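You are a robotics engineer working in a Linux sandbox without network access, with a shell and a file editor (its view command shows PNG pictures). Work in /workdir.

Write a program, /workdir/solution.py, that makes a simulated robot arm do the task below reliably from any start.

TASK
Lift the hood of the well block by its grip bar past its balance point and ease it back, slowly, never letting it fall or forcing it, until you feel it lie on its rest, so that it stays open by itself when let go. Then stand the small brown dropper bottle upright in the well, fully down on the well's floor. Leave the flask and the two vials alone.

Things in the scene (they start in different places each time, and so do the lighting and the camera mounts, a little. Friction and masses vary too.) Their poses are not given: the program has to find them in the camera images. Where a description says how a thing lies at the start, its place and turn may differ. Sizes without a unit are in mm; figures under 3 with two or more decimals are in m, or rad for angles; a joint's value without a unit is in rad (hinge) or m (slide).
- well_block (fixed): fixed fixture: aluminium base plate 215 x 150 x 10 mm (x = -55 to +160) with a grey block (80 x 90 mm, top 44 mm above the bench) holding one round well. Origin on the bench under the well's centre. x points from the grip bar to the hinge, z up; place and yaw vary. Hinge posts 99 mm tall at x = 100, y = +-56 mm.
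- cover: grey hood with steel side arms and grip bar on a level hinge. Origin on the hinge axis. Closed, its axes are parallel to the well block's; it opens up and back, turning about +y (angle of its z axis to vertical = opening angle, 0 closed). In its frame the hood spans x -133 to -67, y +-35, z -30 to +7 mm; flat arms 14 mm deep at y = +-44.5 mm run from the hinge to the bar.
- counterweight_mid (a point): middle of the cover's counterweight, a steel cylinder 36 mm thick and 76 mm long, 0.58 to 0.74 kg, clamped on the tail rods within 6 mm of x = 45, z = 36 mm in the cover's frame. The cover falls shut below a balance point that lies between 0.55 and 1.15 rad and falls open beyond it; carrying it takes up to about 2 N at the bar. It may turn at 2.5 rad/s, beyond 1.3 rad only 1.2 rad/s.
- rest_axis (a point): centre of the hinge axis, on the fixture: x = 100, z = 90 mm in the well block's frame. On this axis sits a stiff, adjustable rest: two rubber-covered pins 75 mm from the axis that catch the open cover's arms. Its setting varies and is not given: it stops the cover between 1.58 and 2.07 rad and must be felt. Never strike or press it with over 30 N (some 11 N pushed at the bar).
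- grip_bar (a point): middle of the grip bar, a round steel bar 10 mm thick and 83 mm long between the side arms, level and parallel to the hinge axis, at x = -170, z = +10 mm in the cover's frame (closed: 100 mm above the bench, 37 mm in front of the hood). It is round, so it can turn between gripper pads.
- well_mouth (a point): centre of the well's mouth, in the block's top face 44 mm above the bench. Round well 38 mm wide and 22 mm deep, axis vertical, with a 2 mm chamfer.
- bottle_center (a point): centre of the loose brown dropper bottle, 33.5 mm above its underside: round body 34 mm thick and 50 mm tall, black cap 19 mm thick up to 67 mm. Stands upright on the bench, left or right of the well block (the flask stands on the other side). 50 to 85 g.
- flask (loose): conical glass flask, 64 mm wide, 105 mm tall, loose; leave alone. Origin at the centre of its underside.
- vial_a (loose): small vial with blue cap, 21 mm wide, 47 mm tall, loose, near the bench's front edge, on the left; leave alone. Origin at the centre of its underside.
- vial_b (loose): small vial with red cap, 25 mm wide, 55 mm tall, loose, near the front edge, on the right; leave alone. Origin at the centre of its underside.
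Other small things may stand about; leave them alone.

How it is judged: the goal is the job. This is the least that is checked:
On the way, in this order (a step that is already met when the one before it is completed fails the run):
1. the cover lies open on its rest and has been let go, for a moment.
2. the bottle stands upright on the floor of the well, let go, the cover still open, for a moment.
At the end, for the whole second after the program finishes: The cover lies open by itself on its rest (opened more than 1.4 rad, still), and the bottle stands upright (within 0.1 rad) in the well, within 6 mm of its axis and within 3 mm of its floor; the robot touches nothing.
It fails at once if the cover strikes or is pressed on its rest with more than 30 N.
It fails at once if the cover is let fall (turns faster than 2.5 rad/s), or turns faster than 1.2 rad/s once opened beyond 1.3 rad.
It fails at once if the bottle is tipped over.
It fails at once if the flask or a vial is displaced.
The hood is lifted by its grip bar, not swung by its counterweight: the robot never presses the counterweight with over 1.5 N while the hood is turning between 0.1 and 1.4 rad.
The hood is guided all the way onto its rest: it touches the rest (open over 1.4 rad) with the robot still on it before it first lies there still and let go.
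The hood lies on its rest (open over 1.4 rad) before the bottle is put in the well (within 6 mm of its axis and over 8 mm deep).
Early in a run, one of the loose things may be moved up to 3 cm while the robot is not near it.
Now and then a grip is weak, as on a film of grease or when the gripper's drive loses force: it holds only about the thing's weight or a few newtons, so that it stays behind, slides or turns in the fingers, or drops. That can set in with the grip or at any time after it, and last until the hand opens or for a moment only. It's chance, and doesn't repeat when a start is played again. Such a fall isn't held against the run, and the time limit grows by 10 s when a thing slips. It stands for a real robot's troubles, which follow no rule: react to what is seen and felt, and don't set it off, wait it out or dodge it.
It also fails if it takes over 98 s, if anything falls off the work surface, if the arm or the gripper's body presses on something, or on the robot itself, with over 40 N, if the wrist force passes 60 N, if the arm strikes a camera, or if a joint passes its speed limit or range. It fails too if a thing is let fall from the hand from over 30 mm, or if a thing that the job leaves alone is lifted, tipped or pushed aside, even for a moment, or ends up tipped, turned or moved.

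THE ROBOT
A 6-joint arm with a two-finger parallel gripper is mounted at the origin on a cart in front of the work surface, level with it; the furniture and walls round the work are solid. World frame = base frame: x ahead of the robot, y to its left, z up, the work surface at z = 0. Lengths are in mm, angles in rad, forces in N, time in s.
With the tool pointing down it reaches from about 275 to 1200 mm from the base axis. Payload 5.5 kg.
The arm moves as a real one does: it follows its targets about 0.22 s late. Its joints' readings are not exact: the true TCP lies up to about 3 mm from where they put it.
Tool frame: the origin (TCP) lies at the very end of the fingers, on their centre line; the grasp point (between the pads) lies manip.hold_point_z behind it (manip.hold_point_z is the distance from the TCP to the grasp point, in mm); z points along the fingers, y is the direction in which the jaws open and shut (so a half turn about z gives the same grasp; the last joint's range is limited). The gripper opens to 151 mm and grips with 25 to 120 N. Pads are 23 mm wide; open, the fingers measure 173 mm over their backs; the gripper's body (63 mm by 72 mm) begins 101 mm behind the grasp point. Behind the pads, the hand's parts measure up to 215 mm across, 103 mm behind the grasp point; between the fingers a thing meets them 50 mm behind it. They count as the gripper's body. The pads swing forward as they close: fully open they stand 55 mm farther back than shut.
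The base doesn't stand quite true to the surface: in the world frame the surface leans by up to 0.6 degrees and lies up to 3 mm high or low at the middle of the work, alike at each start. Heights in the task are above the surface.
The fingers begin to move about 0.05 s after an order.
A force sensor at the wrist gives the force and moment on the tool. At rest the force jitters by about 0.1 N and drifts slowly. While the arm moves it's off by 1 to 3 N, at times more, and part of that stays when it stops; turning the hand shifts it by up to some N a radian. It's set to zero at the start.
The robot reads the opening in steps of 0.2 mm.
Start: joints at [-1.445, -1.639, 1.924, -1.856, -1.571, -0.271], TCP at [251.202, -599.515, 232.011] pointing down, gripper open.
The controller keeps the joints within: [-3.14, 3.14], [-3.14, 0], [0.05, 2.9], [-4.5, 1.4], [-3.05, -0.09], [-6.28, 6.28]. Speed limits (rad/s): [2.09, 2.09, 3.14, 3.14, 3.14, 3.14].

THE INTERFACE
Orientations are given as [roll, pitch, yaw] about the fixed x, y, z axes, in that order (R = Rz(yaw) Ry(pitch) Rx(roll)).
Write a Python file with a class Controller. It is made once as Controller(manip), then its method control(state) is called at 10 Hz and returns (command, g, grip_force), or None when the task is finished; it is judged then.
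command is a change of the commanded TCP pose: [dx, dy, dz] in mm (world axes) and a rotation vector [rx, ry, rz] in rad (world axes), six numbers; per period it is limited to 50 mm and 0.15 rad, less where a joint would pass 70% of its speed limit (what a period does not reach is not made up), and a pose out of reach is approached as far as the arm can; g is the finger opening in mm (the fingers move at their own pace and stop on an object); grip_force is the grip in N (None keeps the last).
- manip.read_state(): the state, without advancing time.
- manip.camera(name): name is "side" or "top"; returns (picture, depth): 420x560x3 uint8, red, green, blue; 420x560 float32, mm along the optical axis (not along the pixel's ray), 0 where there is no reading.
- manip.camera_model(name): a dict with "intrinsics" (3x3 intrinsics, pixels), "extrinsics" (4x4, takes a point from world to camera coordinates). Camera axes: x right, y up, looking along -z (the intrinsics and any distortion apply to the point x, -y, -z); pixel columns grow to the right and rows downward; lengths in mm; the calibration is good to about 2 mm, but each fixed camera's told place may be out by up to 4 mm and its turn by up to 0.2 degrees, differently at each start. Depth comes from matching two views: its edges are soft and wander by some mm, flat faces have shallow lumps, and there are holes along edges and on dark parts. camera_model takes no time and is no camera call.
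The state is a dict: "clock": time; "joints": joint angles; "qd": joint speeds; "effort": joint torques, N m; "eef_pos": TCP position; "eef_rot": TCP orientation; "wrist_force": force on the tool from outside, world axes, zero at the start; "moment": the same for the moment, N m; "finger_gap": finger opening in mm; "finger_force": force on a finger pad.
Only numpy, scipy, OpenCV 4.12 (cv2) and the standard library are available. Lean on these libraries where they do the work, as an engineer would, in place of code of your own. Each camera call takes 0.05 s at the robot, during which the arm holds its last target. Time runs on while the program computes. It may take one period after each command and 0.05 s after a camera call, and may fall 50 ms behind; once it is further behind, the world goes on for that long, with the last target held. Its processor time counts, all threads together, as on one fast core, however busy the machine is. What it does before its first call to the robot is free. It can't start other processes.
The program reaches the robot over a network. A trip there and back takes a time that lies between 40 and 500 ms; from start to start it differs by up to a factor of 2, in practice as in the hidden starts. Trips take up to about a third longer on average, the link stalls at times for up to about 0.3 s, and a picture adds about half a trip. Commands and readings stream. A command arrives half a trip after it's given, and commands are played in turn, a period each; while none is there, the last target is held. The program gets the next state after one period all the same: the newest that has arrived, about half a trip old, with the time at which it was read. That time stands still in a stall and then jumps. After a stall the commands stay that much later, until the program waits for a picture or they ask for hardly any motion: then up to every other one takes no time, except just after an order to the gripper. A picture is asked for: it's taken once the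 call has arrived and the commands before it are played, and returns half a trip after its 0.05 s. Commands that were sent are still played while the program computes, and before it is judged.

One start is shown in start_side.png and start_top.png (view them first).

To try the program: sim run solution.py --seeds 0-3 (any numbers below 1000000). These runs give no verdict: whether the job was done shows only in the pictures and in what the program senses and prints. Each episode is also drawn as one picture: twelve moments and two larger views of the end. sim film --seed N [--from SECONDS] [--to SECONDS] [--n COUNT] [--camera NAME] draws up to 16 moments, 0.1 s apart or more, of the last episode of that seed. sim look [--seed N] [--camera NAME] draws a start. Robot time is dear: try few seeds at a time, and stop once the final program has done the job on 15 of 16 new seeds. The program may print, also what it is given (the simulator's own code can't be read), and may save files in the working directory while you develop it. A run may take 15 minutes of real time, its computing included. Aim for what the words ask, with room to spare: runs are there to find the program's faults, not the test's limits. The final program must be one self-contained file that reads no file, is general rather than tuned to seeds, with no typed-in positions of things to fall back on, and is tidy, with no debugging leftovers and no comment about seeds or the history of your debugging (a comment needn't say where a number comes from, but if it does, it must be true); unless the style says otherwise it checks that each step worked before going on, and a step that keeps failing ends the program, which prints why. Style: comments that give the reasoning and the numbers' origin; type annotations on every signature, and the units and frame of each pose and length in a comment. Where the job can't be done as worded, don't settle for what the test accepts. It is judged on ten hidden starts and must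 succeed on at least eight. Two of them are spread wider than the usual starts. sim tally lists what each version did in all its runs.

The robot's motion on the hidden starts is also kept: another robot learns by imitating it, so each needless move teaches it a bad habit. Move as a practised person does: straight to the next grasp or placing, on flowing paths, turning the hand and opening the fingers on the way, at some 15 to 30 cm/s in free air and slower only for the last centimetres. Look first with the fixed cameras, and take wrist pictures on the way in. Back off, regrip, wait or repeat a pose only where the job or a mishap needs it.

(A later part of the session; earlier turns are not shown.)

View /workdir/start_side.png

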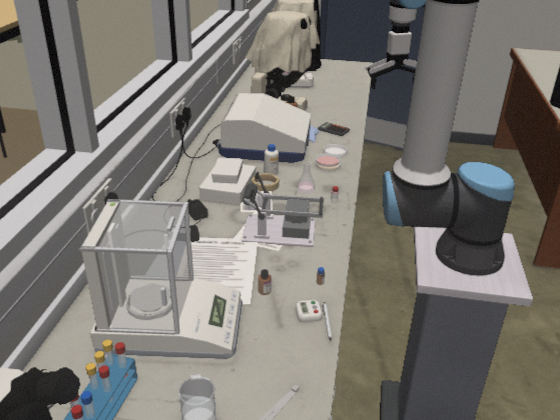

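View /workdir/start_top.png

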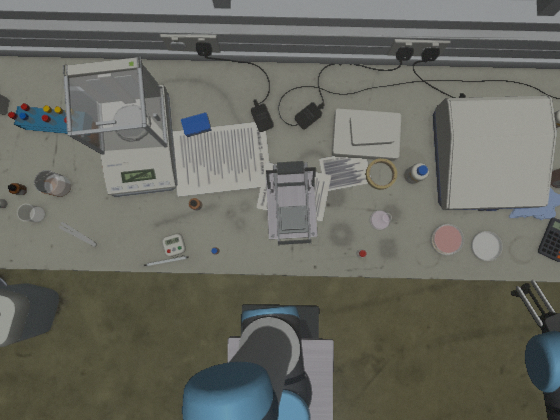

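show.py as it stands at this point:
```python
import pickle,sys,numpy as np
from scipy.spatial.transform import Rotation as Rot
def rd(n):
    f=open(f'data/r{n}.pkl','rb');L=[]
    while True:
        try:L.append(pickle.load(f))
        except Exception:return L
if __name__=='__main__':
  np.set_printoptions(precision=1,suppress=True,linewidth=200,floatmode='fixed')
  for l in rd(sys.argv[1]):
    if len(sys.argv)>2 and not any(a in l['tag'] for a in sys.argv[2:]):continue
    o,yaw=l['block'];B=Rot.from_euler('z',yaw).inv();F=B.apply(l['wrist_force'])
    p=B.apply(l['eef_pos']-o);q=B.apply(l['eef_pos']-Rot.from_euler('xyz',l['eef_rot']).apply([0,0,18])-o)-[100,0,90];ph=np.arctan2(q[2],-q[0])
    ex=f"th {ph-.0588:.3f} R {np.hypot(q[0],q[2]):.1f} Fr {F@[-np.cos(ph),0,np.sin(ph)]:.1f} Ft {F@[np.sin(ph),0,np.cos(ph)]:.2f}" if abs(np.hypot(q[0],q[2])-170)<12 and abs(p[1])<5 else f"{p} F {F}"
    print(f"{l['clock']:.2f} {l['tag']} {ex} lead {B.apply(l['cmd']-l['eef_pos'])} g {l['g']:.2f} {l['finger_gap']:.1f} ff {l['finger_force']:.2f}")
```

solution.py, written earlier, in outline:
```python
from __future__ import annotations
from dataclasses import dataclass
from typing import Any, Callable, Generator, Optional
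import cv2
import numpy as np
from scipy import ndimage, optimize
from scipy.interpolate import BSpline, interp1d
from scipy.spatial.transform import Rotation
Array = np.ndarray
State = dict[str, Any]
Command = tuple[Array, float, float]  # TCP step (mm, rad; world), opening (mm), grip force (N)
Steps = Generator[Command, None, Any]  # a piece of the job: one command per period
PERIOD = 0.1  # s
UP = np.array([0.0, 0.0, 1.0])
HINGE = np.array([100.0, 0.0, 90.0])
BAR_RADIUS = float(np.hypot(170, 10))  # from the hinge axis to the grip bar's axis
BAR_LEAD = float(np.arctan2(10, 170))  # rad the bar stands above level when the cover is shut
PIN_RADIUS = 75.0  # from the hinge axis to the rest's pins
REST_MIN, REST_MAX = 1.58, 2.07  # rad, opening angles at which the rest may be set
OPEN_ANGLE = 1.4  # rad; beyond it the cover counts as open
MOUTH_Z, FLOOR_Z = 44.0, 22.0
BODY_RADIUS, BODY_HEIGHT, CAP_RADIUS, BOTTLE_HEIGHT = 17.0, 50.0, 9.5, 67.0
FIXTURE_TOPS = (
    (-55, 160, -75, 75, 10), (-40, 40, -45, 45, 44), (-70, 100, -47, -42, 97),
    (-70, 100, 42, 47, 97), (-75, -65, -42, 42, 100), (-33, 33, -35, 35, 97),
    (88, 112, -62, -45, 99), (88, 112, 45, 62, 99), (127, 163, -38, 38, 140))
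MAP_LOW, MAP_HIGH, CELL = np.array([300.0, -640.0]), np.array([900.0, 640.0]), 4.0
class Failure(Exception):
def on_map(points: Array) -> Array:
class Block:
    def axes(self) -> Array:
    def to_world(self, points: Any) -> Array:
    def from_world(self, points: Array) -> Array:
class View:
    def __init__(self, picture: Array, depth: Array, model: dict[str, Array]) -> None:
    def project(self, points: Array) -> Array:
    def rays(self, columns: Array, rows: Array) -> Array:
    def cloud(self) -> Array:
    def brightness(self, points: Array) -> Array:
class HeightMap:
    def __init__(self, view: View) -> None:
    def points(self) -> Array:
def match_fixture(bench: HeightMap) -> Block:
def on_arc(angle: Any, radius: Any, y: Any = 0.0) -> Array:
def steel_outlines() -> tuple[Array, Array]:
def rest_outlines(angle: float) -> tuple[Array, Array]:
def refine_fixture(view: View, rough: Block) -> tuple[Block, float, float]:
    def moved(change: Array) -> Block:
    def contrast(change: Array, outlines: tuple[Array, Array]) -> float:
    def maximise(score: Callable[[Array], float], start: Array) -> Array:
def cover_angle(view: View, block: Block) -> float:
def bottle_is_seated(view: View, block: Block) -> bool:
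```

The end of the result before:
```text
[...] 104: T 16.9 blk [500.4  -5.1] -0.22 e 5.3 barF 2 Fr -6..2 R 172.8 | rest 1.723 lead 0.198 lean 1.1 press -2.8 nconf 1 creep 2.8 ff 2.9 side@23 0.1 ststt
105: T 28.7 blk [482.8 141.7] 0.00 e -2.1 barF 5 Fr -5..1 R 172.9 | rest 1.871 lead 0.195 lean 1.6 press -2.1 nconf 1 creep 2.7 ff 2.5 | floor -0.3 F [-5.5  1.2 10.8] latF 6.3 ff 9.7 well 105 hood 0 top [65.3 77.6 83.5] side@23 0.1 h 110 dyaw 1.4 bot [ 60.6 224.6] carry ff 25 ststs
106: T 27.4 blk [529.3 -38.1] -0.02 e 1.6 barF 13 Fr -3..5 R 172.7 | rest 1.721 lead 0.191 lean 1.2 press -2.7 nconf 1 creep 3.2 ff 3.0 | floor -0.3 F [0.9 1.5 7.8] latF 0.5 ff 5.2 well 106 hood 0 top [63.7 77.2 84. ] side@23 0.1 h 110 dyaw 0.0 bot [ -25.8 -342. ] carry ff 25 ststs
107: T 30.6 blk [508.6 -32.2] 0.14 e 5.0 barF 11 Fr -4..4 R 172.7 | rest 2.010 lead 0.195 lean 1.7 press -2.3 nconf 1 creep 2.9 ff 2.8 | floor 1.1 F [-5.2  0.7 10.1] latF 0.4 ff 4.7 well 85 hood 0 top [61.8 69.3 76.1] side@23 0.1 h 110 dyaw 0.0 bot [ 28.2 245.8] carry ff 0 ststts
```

```bash
cd /workdir; python3 show.py 101 | tr -s ' ' | sed 's/open_cover\///' | awk '($1>5.5 && $1<12 && NR%2) || ($1>=12&&$1<25&&NR%12==0) || ($1>25 && $1<27)|| ($1>30.5&&$1<37.6)' | cut -c1-120; echo; python3 show.py 107 | tr -s ' ' | awk '($1>18 && $1<20.5)'|cut -c1-120
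```

```bash
cd /workdir; cat > pv.py <<'E'
from show import *
import solution as S,cv2
o=[]
for n,k in ((104,1),(104,3),(104,4),(105,1),(102,1),(101,1)):
    L=rd(n);p=[p for l in L for p in l['pics']][k];o.append(cv2.resize(p[1][100:330,120:440,::-1],None,fx=1.7,fy=1.7,interpolation=cv2.INTER_CUBIC))
    v=S.View(*p[1:]);print(n,k,S.spot_bottle(v,S.HeightMap(v),S.Block(*L[0]['block']),np.zeros(3),np.inf),L[-1]['eef_pos'])
cv2.imwrite('pics/d.png',np.vstack([np.hstack(o[:3]),np.hstack(o[3:])]))
E
python3 pv.py; ls -t pics | head -9
```

View /workdir/pics/d.png

```text
5.53 take_bar th -0.000 R 172.0 Fr -2.3 Ft 0.33 lead [ 1.8 0.0 -0.0] g 13.25 13.2 ff 1.29
5.71 take_bar/wait th 0.001 R 171.7 Fr -5.4 Ft -0.54 lead [ 1.4 0.0 -0.3] g 13.25 12.1 ff 2.42
5.91 take_bar/wait th -0.000 R 171.1 Fr 0.1 Ft 0.21 lead [ 0.8 0.0 -0.0] g 13.25 13.2 ff 0.00
6.12 grip/wait th -0.000 R 170.4 Fr 0.2 Ft 0.03 lead [ 0.1 -0.0 0.0] g 0.00 13.2 ff 0.00
6.32 swing_cover th 0.000 R 170.4 Fr 9.1 Ft 8.78 lead [0.0 0.0 1.3] g 0.00 8.4 ff 24.27
6.53 swing_cover th 0.001 R 170.4 Fr 8.9 Ft 8.36 lead [0.3 0.1 8.1] g 0.00 8.4 ff 24.28
6.72 swing_cover th 0.007 R 170.6 Fr -0.3 Ft -2.02 lead [ 1.9 -0.0 19.3] g 0.00 8.3 ff 24.66
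6.92 swing_cover th 0.039 R 170.7 Fr -1.9 Ft -2.25 lead [ 4.7 -0.0 28.8] g 0.00 8.3 ff 24.67
7.11 swing_cover th 0.099 R 170.8 Fr -2.6 Ft -3.05 lead [ 8.0 0.1 33.5] g 0.00 8.3 ff 24.77
7.31 swing_cover th 0.181 R 171.0 Fr -2.0 Ft -2.38 lead [11.2 0.1 33.9] g 0.00 8.3 ff 24.81
7.53 swing_cover th 0.278 R 171.2 Fr -3.6 Ft -2.65 lead [13.9 0.3 31.7] g 0.00 8.3 ff 24.79
7.71 swing_cover th 0.361 R 171.4 Fr -3.7 Ft -2.65 lead [17.1 0.4 31.6] g 9.70 8.1 ff 24.77
7.92 swing_cover th 0.455 R 171.7 Fr -4.4 Ft -1.66 lead [19.4 0.5 29.4] g 9.70 9.8 ff 7.45
8.12 swing_cover th 0.549 R 172.0 Fr -6.1 Ft -0.73 lead [21.6 0.5 27.1] g 9.70 9.8 ff 7.30
8.32 swing_cover th 0.639 R 172.4 Fr -7.4 Ft -0.77 lead [24.0 0.5 25.1] g 9.70 9.8 ff 7.24
8.52 swing_cover th 0.724 R 172.7 Fr -6.8 Ft -1.34 lead [26.6 0.5 23.2] g 9.70 9.8 ff 7.08
8.72 swing_cover th 0.818 R 173.1 Fr -6.8 Ft -0.84 lead [27.9 0.5 19.9] g 9.70 9.8 ff 7.00
8.84 swing_cover th 0.870 R 173.3 Fr -6.3 Ft -0.32 lead [34.5 0.5 20.9] g 9.70 9.8 ff 7.01
9.12 swing_cover th 0.985 R 173.6 Fr -5.6 Ft 0.65 lead [32.4 0.6 15.1] g 9.70 9.8 ff 7.02
9.32 swing_cover th 1.020 R 173.6 Fr -4.4 Ft -1.33 lead [41.8 0.6 16.3] g 9.70 9.8 ff 7.12
9.53 swing_cover th 1.089 R 173.7 Fr -3.6 Ft -0.70 lead [45.8 0.7 13.5] g 9.70 9.8 ff 7.10
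9.72 swing_cover th 1.171 R 173.7 Fr -2.7 Ft -0.06 lead [44.7 0.8 9.2] g 9.70 9.8 ff 7.19
9.92 swing_cover th 1.261 R 173.7 Fr -0.9 Ft 0.34 lead [38.9 0.9 4.9] g 9.70 9.8 ff 7.25
10.12 swing_cover th 1.351 R 173.7 Fr -1.3 Ft -0.15 lead [29.7 1.0 1.7] g 9.70 9.8 ff 7.37
10.32 swing_cover th 1.421 R 173.6 Fr -0.0 Ft 0.49 lead [20.6 1.0 0.1] g 9.70 9.8 ff 7.44
10.52 swing_cover th 1.476 R 173.6 Fr 1.5 Ft 0.74 lead [12.1 1.0 -0.5] g 9.70 9.8 ff 7.62
10.72 swing_cover th 1.515 R 173.5 Fr 1.5 Ft 0.54 lead [ 5.8 0.9 -0.6] g 9.70 9.8 ff 7.63
10.92 swing_cover th 1.535 R 173.5 Fr 1.5 Ft 0.44 lead [ 2.8 0.9 -0.5] g 9.70 9.8 ff 7.64
11.12 swing_cover th 1.547 R 173.4 Fr 1.4 Ft 0.47 lead [ 1.4 0.9 -0.5] g 9.70 9.8 ff 7.62
11.32 swing_cover th 1.552 R 173.4 Fr 1.2 Ft 0.21 lead [ 1.0 0.9 -0.4] g 9.70 9.8 ff 7.61
11.52 swing_cover th 1.555 R 173.4 Fr 1.3 Ft 0.11 lead [ 0.9 0.9 -0.4] g 9.70 9.8 ff 7.61
11.72 swing_cover th 1.558 R 173.4 Fr 1.3 Ft 0.10 lead [ 0.9 0.9 -0.4] g 9.70 9.8 ff 7.60
11.91 swing_cover th 1.560 R 173.4 Fr 1.3 Ft 0.19 lead [ 0.9 0.9 -0.4] g 9.70 9.8 ff 7.59
12.41 swing_cover th 1.567 R 173.4 Fr 1.0 Ft 0.46 lead [ 0.9 0.9 -0.4] g 9.70 9.8 ff 7.60
13.62 swing_cover th 1.584 R 173.4 Fr 0.9 Ft 0.49 lead [ 0.9 0.9 -0.4] g 9.70 9.8 ff 7.57
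14.82 swing_cover th 1.601 R 173.4 Fr 0.7 Ft 0.18 lead [ 0.9 0.9 -0.4] g 9.70 9.8 ff 7.56
16.02 swing_cover th 1.618 R 173.4 Fr 0.6 Ft 0.21 lead [ 0.9 0.9 -0.4] g 9.70 9.8 ff 7.54
17.23 swing_cover th 1.634 R 173.3 Fr 0.3 Ft 0.43 lead [ 0.9 0.9 -0.4] g 9.70 9.8 ff 7.53
18.43 swing_cover th 1.651 R 173.3 Fr 0.5 Ft 0.32 lead [ 0.9 0.9 -0.4] g 9.70 9.8 ff 7.52
19.62 swing_cover th 1.668 R 173.3 Fr 0.1 Ft 0.52 lead [ 0.9 0.9 -0.4] g 9.70 9.8 ff 7.50
20.82 swing_cover th 1.685 R 173.3 Fr 0.1 Ft 0.47 lead [ 0.9 0.9 -0.4] g 9.70 9.8 ff 7.50
22.01 swing_cover th 1.701 R 173.3 Fr -0.3 Ft 0.65 lead [ 1.0 0.9 -0.5] g 9.70 9.8 ff 7.45
23.22 swing_cover th 1.718 R 173.3 Fr -0.4 Ft 0.50 lead [ 1.0 0.9 -0.5] g 9.70 9.8 ff 7.47
24.42 swing_cover th 1.735 R 173.3 Fr -0.3 Ft 0.61 lead [ 1.0 0.9 -0.5] g 9.70 9.8 ff 7.46
25.02 swing_cover th 1.743 R 173.2 Fr -0.2 Ft 0.65 lead [ 1.0 0.9 -0.5] g 9.70 9.8 ff 7.46
25.11 swing_cover th 1.745 R 173.3 Fr -0.1 Ft 0.61 lead [ 1.0 0.9 -0.5] g 9.70 9.8 ff 7.45
25.23 swing_cover th 1.746 R 173.3 Fr -0.4 Ft 0.54 lead [ 0.9 0.9 -0.5] g 9.70 9.8 ff 7.45
25.32 swing_cover th 1.747 R 173.3 Fr -0.4 Ft 0.56 lead [ 0.9 0.9 -0.5] g 9.70 9.8 ff 7.45
25.41 swing_cover th 1.749 R 173.2 Fr -0.4 Ft 0.61 lead [ 1.0 0.9 -0.5] g 9.70 9.8 ff 7.45
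25.51 swing_cover th 1.750 R 173.3 Fr -0.3 Ft 0.69 lead [ 1.0 0.8 -0.5] g 9.70 9.8 ff 7.45
25.62 swing_cover th 1.752 R 173.2 Fr -0.2 Ft 0.84 lead [ 0.9 0.8 -0.5] g 9.70 9.8 ff 7.45
25.72 swing_cover th 1.753 R 173.2 Fr -0.4 Ft 0.62 lead [ 1.0 0.9 -0.5] g 9.70 9.8 ff 7.45
25.82 swing_cover th 1.754 R 173.2 Fr -0.3 Ft 0.55 lead [ 1.0 0.9 -0.5] g 9.70 9.8 ff 7.45
25.93 swing_cover th 1.756 R 173.2 Fr -0.4 Ft 0.69 lead [ 0.9 0.9 -0.5] g 9.70 9.8 ff 7.44
26.02 swing_cover th 1.757 R 173.2 Fr -0.2 Ft 0.83 lead [ 0.9 0.9 -0.5] g 9.70 9.8 ff 7.44
26.12 swing_cover th 1.759 R 173.3 Fr -0.4 Ft 0.71 lead [ 1.0 0.9 -0.5] g 9.70 9.8 ff 7.44
26.23 swing_cover th 1.760 R 173.2 Fr -0.5 Ft 0.57 lead [ 0.9 0.8 -0.5] g 9.70 9.8 ff 7.45
26.32 swing_cover th 1.761 R 173.2 Fr -0.6 Ft 0.66 lead [ 1.0 0.8 -0.5] g 9.70 9.8 ff 7.44
26.42 swing_cover th 1.763 R 173.2 Fr -0.3 Ft 0.56 lead [ 1.0 0.8 -0.5] g 9.70 9.8 ff 7.44
26.52 swing_cover th 1.764 R 173.2 Fr -0.3 Ft 0.80 lead [ 0.9 0.9 -0.5] g 9.70 9.8 ff 7.44
26.62 swing_cover th 1.766 R 173.2 Fr -0.3 Ft 0.13 lead [ 0.9 0.9 -0.5] g 9.70 9.8 ff 7.46
26.72 swing_cover/confirm_rest th 1.767 R 173.2 Fr 0.2 Ft -0.56 lead [-0.1 0.9 -0.2] g 9.70 9.8 ff 7.51
26.82 pause/wait th 1.768 R 173.2 Fr 0.7 Ft -1.68 lead [-0.3 0.8 -0.1] g 9.70 9.8 ff 7.57
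26.92 pause/wait th 1.769 R 173.2 Fr 1.3 Ft -2.77 lead [-0.5 0.8 -0.1] g 9.70 9.8 ff 7.64
30.58 settle/wait [115.3 236.9 69.8] F [ 1.0 0.2 -0.8] lead [ -0.4 0.1 -39.8] g 52.00 52.0 ff 0.00
30.62 settle/wait [115.2 236.9 63.6] F [0.1 0.7 0.1] lead [ -0.4 0.1 -33.6] g 52.00 52.0 ff 0.00
30.79 settle/wait [114.9 237.0 44.5] F [-0.2 -0.2 -0.2] lead [ -0.1 0.0 -14.5] g 52.00 52.0 ff 0.00
30.88 settle/wait [114.8 237.0 38.3] F [-0.2 -0.2 -0.5] lead [ 0.0 0.0 -8.3] g 52.00 52.0 ff 0.00
30.98 grip/wait [114.7 237.0 33.8] F [ 0.1 -0.3 -0.4] lead [ 0.1 0.0 -3.8] g 0.00 52.0 ff 0.00
31.08 grip/wait [114.7 237.0 31.5] F [ 0.2 0.2 -0.4] lead [ 0.1 0.0 -1.5] g 0.00 52.0 ff 0.00
31.19 grip/wait [114.8 237.0 30.6] F [ 0.1 0.0 -0.2] lead [ 0.0 -0.0 -0.6] g 0.00 52.0 ff 0.00
31.27 grip/wait [114.8 237.0 30.3] F [ 0.1 0.1 -0.3] lead [ 0.0 -0.0 -0.3] g 0.00 40.3 ff 0.00
31.38 carry_bottle/glide [114.9 237.0 30.3] F [-3.6 0.1 7.2] lead [-0.1 -0.0 2.6] g 0.00 32.3 ff 24.38
31.48 carry_bottle/glide [115.0 237.0 30.3] F [-3.9 0.0 7.9] lead [-0.3 -0.2 11.4] g 0.00 32.3 ff 24.41
31.59 carry_bottle/glide [115.0 237.0 30.3] F [-4.0 -0.1 8.1] lead [-0.9 -0.9 26.0] g 0.00 32.3 ff 24.45
31.69 carry_bottle/glide [114.8 237.0 30.6] F [ 0.0 -0.0 -1.2] lead [-2.6 -3.2 44.8] g 0.00 32.1 ff 25.19
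31.77 carry_bottle/glide [114.6 236.9 32.3] F [-0.1 -0.1 -1.3] lead [-6.0 -7.5 60.0] g 0.00 32.1 ff 25.20
31.89 carry_bottle/glide [114.4 236.7 39.3] F [-0.3 -0.1 -1.8] lead [-11.2 -13.7 64.5] g 0.00 32.1 ff 25.20
31.99 carry_bottle/glide [113.9 236.1 50.4] F [ 0.3 0.2 -1.7] lead [-17.4 -21.1 58.8] g 0.00 32.1 ff 25.20
32.08 carry_bottle/glide [112.9 234.5 64.0] F [-0.6 -0.1 -1.0] lead [-25.3 -30.3 46.0] g 0.00 32.1 ff 25.20
32.18 carry_bottle/glide [110.5 231.2 79.5] F [-0.4 0.9 -0.6] lead [-35.1 -41.6 30.5] g 0.00 32.1 ff 25.20
32.28 carry_bottle/glide [106.4 226.2 92.7] F [-0.1 1.1 0.2] lead [-43.6 -51.8 17.3] g 0.00 32.1 ff 25.20
32.38 carry_bottle/glide [100.6 219.2 101.6] F [-0.5 -0.1 0.2] lead [-50.5 -60.0 8.4] g 0.00 32.1 ff 25.20
32.48 carry_bottle/glide [ 92.7 209.8 106.3] F [ 0.7 0.4 -0.5] lead [-55.2 -65.8 3.7] g 0.00 32.1 ff 25.07
32.58 carry_bottle/glide [ 82.7 197.7 108.6] F [-0.1 0.3 -0.6] lead [-57.4 -69.3 1.4] g 0.00 33.4 ff 6.81
32.67 carry_bottle/glide [ 72.3 185.1 109.5] F [ 0.1 -0.3 -1.3] lead [-57.1 -73.6 0.5] g 0.00 31.5 ff 28.04
32.78 carry_bottle/glide [ 59.2 169.3 110.0] F [-0.1 0.3 -1.3] lead [-51.9 -76.0 -0.0] g 0.00 31.5 ff 28.02
32.87 carry_bottle/glide [ 49.0 156.7 110.2] F [ 0.2 0.3 -0.4] lead [-46.7 -82.5 -0.2] g 0.00 31.5 ff 28.02
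32.99 carry_bottle/glide [ 34.0 137.4 110.2] F [ 0.3 -1.0 -1.8] lead [-33.9 -82.8 -0.2] g 0.00 31.5 ff 28.02
33.08 carry_bottle/glide [ 24.9 123.8 110.2] F [-0.1 0.1 -0.8] lead [-24.9 -87.9 -0.6] g 0.00 31.5 ff 28.02
33.19 carry_bottle/glide [ 14.5 103.7 110.2] F [-0.9 0.1 -0.7] lead [-14.5 -83.2 -1.9] g 0.00 31.5 ff 28.02
33.28 carry_bottle/glide [ 8.5 87.0 110.1] F [-1.4 0.5 0.1] lead [ -8.5 -78.1 -4.8] g 0.00 31.5 ff 28.02
33.39 carry_bottle/glide [ 4.1 66.8 110.0] F [-0.8 0.9 -0.7] lead [ -4.1 -65.0 -9.2] g 0.00 31.5 ff 28.02
33.48 carry_bottle/glide [ 2.2 50.1 109.6] F [ 0.4 -0.6 -1.5] lead [ -2.2 -50.1 -13.6] g 0.00 31.5 ff 28.02
33.59 seat_bottle/lower [ 1.2 32.4 108.5] F [ 0.4 0.1 -0.6] lead [ -1.2 -32.4 -16.0] g 33.55 31.5 ff 28.02
33.68 seat_bottle/lower [ 0.7 20.1 106.5] F [-0.4 -0.2 -0.7] lead [ -0.7 -20.1 -17.5] g 33.55 31.5 ff 28.02
33.78 seat_bottle/lower [ 0.4 10.4 103.1] F [ 0.5 -0.6 -0.3] lead [ -0.4 -10.4 -17.6] g 33.55 31.5 ff 28.03
33.89 seat_bottle/lower [ 0.2 4.5 98.8] F [ 0.0 -0.7 -1.2] lead [ -0.2 -4.5 -16.8] g 33.55 33.6 ff 3.20
33.99 seat_bottle/lower [ 0.0 1.9 94.9] F [-0.1 -0.1 -0.6] lead [ -0.0 -1.9 -14.3] g 33.55 33.6 ff 3.19
34.08 seat_bottle/lower [ 0.0 0.9 91.6] F [-0.2 -0.2 -0.6] lead [ -0.0 -0.9 -12.4] g 33.55 33.6 ff 3.19
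34.19 seat_bottle/lower [-0.0 0.4 87.7] F [ 0.0 -0.4 -0.7] lead [ 0.0 -0.4 -9.9] g 33.55 33.6 ff 3.19
34.28 seat_bottle/lower [-0.1 0.2 84.8] F [-0.6 0.0 -0.9] lead [ 0.1 -0.2 -8.4] g 33.55 33.6 ff 3.19
34.38 seat_bottle/lower [-0.1 0.1 82.4] F [-0.2 0.1 -0.9] lead [ 0.1 -0.1 -7.4] g 33.55 33.6 ff 3.19
34.48 seat_bottle/lower [ 0.2 -0.2 81.0] F [-1.8 -1.2 5.9] lead [-0.2 0.2 0.0] g 33.55 33.6 ff 3.72
34.57 put_bottle_in/seat_bottle [ 0.3 -0.3 79.6] F [-2.1 -1.3 6.2] lead [-0.3 0.3 1.4] g 33.55 33.6 ff 4.06
34.69 put_bottle_in/seat_bottle [ 0.3 -0.4 77.8] F [-2.3 -1.1 6.8] lead [-0.3 0.4 3.2] g 33.55 33.6 ff 4.48
34.79 put_bottle_in/seat_bottle [ 0.2 -0.3 77.5] F [-0.5 -0.5 1.9] lead [-1.1 2.6 3.5] g 33.55 33.6 ff 4.20
34.88 seat_bottle/lower [-0.0 0.0 78.5] F [-0.2 0.1 -0.7] lead [-0.9 2.3 1.1] g 33.55 33.6 ff 4.01
34.98 seat_bottle/lower [-0.0 0.0 79.7] F [-0.2 -0.1 -0.6] lead [-0.9 2.3 -1.6] g 33.55 33.6 ff 4.01
35.09 seat_bottle/lower [-0.2 0.4 80.5] F [-0.1 -0.1 -0.5] lead [-0.8 1.9 -3.7] g 33.55 33.6 ff 4.01
35.18 seat_bottle/lower [-0.5 1.2 80.5] F [-0.3 0.1 -0.7] lead [-0.4 1.1 -5.1] g 33.55 33.6 ff 4.01
35.28 seat_bottle/lower [-0.8 1.8 79.9] F [-0.5 0.0 -0.6] lead [-0.2 0.5 -5.9] g 33.55 33.6 ff 4.01
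35.38 seat_bottle/lower [-0.9 2.1 78.9] F [ 0.0 -0.1 -0.5] lead [-0.0 0.2 -6.3] g 33.55 33.6 ff 4.01
35.48 seat_bottle/lower [-0.9 2.2 77.6] F [-0.7 -0.2 3.7] lead [-0.0 0.1 0.0] g 33.55 33.6 ff 4.37
35.59 put_bottle_in/seat_bottle [-0.5 1.9 76.7] F [-2.1 -1.2 7.7] lead [-0.4 0.4 1.0] g 33.55 33.6 ff 4.89
35.68 put_bottle_in/seat_bottle [-0.5 1.9 75.5] F [-2.2 -1.3 8.1] lead [-0.4 0.4 2.2] g 33.55 33.6 ff 5.21
35.79 put_bottle_in/seat_bottle [-0.6 2.0 75.0] F [-1.0 -1.0 4.1] lead [1.9 1.5 2.6] g 33.55 33.6 ff 5.01
35.89 seat_bottle/lower [-0.9 2.3 75.9] F [-0.1 0.2 -1.0] lead [2.2 1.2 0.4] g 33.55 33.6 ff 4.61
35.99 seat_bottle/lower [-1.0 2.3 76.7] F [-0.1 0.2 -0.8] lead [ 2.2 1.2 -1.9] g 33.55 33.6 ff 4.61
36.08 seat_bottle/lower [-0.7 2.5 77.2] F [-0.3 -0.2 -0.7] lead [ 2.0 1.0 -3.7] g 33.55 33.6 ff 4.61
36.17 seat_bottle/lower [ 0.1 2.9 77.2] F [ 0.2 -0.0 -0.7] lead [ 1.2 0.6 -5.2] g 33.55 33.6 ff 4.61
36.29 seat_bottle/lower [ 0.8 3.3 76.5] F [ 0.1 0.1 -0.8] lead [ 0.5 0.2 -5.9] g 33.55 33.6 ff 4.61
36.39 seat_bottle/lower [ 1.0 3.4 75.5] F [-1.5 -0.1 2.6] lead [0.2 0.1 0.0] g 33.55 33.6 ff 4.87
36.48 put_bottle_in/seat_bottle [ 1.2 3.2 74.6] F [-5.4 -1.4 8.8] lead [0.1 0.3 0.9] g 33.55 33.6 ff 5.48
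36.58 put_bottle_in/seat_bottle [ 1.3 3.2 73.3] F [-6.0 -0.8 9.5] lead [0.0 0.3 2.2] g 33.55 33.6 ff 5.84
36.68 put_bottle_in/seat_bottle [ 1.2 3.2 72.7] F [-4.9 -0.8 6.7] lead [-2.2 1.4 2.7] g 33.55 33.6 ff 5.66
36.78 seat_bottle/lower [ 1.2 3.5 73.7] F [ 0.0 -0.1 -0.8] lead [-2.2 1.1 0.4] g 33.55 33.6 ff 4.93
36.87 seat_bottle/lower [ 1.2 3.5 74.4] F [ 0.1 -0.1 -0.7] lead [-2.2 1.1 -1.8] g 33.55 33.6 ff 4.93
36.98 seat_bottle/lower [ 1.0 3.7 75.0] F [ 0.2 0.0 -0.7] lead [-1.9 0.9 -3.8] g 33.55 33.6 ff 4.93
37.08 seat_bottle/lower [ 0.1 4.1 75.0] F [-0.2 0.1 -0.8] lead [-1.1 0.5 -5.2] g 33.55 33.6 ff 4.93
37.18 seat_bottle/lower [-0.5 4.4 74.4] F [ 0.0 0.0 -0.6] lead [-0.5 0.2 -6.0] g 33.55 33.6 ff 4.93
37.29 seat_bottle/lower [-0.8 4.5 73.3] F [ 0.1 0.1 -0.2] lead [-0.2 0.1 -6.2] g 33.55 33.6 ff 4.97
37.39 seat_bottle/lower [-0.5 4.3 72.5] F [-3.0 -0.9 10.0] lead [-0.4 0.3 0.0] g 33.55 33.6 ff 6.04
37.48 put_bottle_in/seat_bottle [-0.5 4.2 71.5] F [-3.2 -1.0 10.0] lead [-0.5 0.4 0.9] g 33.55 33.6 ff 6.36
37.58 put_bottle_in/seat_bottle [-0.5 4.1 70.2] F [-3.4 -1.4 10.8] lead [-0.5 0.5 2.3] g 33.55 33.6 ff 6.76

18.01 cross_to/glide [ 32.3 240.8 162.6] F [-0.2 0.6 0.7] lead [ -4.3 4.9 -90.3] g 52.00 52.0 ff 0.00
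18.12 cross_to/glide [ 30.5 243.7 136.7] F [-0.2 1.2 -1.1] lead [ -2.5 2.0 -79.7] g 52.00 52.0 ff 0.00
18.22 cross_to/glide [ 29.6 244.9 113.6] F [-0.1 0.4 -1.0] lead [ -1.6 0.9 -68.4] g 52.00 52.0 ff 0.00
18.31 cross_to/glide [ 29.1 245.3 94.2] F [ 0.5 0.8 -0.4] lead [ -1.1 0.4 -57.4] g 52.00 52.0 ff 0.00
18.41 cross_to/glide [ 28.8 245.6 75.8] F [-0.0 0.3 -1.0] lead [ -0.7 0.2 -44.1] g 52.00 52.0 ff 0.00
18.51 cross_to/glide [ 28.5 245.7 60.6] F [ 0.3 0.2 -0.9] lead [ -0.5 0.1 -30.6] g 52.00 52.0 ff 0.00
18.62 settle/wait [ 28.3 245.7 47.9] F [ 0.8 0.3 -1.1] lead [ -0.3 0.1 -17.9] g 52.00 52.0 ff 0.00
18.72 settle/wait [ 28.1 245.7 39.5] F [ 0.6 0.2 -0.2] lead [-0.0 0.0 -9.5] g 52.00 52.0 ff 0.00
18.81 grip/wait [ 28.0 245.8 34.8] F [ 0.7 0.0 -0.4] lead [ 0.1 0.0 -4.8] g 0.00 52.0 ff 0.00
18.90 grip/wait [ 28.0 245.8 32.2] F [ 0.6 0.1 -0.2] lead [ 0.1 0.0 -2.2] g 0.00 52.0 ff 0.00
19.01 grip/wait [ 28.0 245.8 30.9] F [ 0.5 0.1 -0.1] lead [ 0.0 -0.0 -0.9] g 0.00 44.4 ff 0.00
19.11 carry_bottle/glide [ 28.2 245.8 30.6] F [-7.2 -0.0 15.4] lead [-0.1 -0.0 2.3] g 0.00 32.3 ff 23.72
19.21 carry_bottle/glide [ 28.2 245.7 30.6] F [-8.5 -0.2 17.4] lead [-0.2 -0.2 10.8] g 0.00 32.3 ff 23.92
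19.31 carry_bottle/glide [ 28.2 245.8 30.4] F [ 0.9 -0.1 0.2] lead [-0.4 -1.0 25.1] g 0.00 32.1 ff 26.55
19.42 carry_bottle/glide [ 27.9 245.7 31.8] F [ 0.7 0.4 -1.3] lead [-0.6 -3.7 42.5] g 0.00 33.6 ff 3.75
19.50 carry_bottle/glide [ 27.9 245.6 35.4] F [ 0.8 0.6 -1.2] lead [-1.7 -8.9 55.7] g 0.00 33.6 ff 3.15
19.62 carry_bottle/glide [ 27.8 245.1 45.8] F [-0.7 0.1 -0.7] lead [ -3.2 -16.2 57.2] g 0.00 31.7 ff 0.00
19.72 carry_bottle/wait [ 27.7 243.4 59.4] F [ 0.1 0.8 -1.5] lead [ -3.1 -14.5 43.6] g 0.00 17.7 ff 4.48
19.81 release/wait [ 27.4 240.4 73.6] F [0.0 0.9 0.3] lead [ -2.8 -11.5 29.4] g 52.00 1.9 ff 0.00
19.91 release/wait [ 26.6 235.5 87.5] F [ 0.0 -0.6 2.1] lead [-2.0 -6.6 15.5] g 52.00 0.0 ff 0.00
20.00 release/wait [ 25.9 232.2 95.5] F [ 0.2 -0.7 0.8] lead [-1.3 -3.3 7.4] g 52.00 6.3 ff 0.00
20.11 release/wait [ 25.2 230.2 100.0] F [ 0.1 -0.1 0.4] lead [-0.7 -1.4 2.9] g 52.00 23.6 ff 0.00
20.22 release/wait [ 24.9 229.4 101.8] F [0.2 0.0 0.5] lead [-0.3 -0.5 1.1] g 52.00 40.9 ff 0.00
20.31 cross_to/glide [ 24.7 229.1 102.5] F [0.2 0.1 0.1] lead [-0.2 -0.2 3.4] g 52.00 51.8 ff 0.00
20.41 cross_to/glide [ 24.6 229.0 102.8] F [0.4 0.1 0.1] lead [-0.1 -0.1 11.8] g 52.00 52.0 ff 0.00
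```

```text
104 1 [ 583.66604129 -215.9345039     0.        ] [ 498.38108373 -182.49754912  188.35673513]
104 3 None [ 498.38108373 -182.49754912  188.35673513]
104 4 None [ 498.38108373 -182.49754912  188.35673513]
105 1 [534.38404991 342.80270269   0.        ] [483.06267131 138.42701315 103.76387268]
102 1 [462.00770326 255.19312496   0.        ] [518.10195804 127.59630602 106.68060082]
101 1 [639.02142876 239.95704959   0.        ] [522.81405194   1.13325009  66.39838274]
d.png
film_37_107.png
film_37_106.png
film_37_105.png
film_37_104.png
film_37_103.png
film_37_102.png
film_37_101.png
film_37_100.png
```

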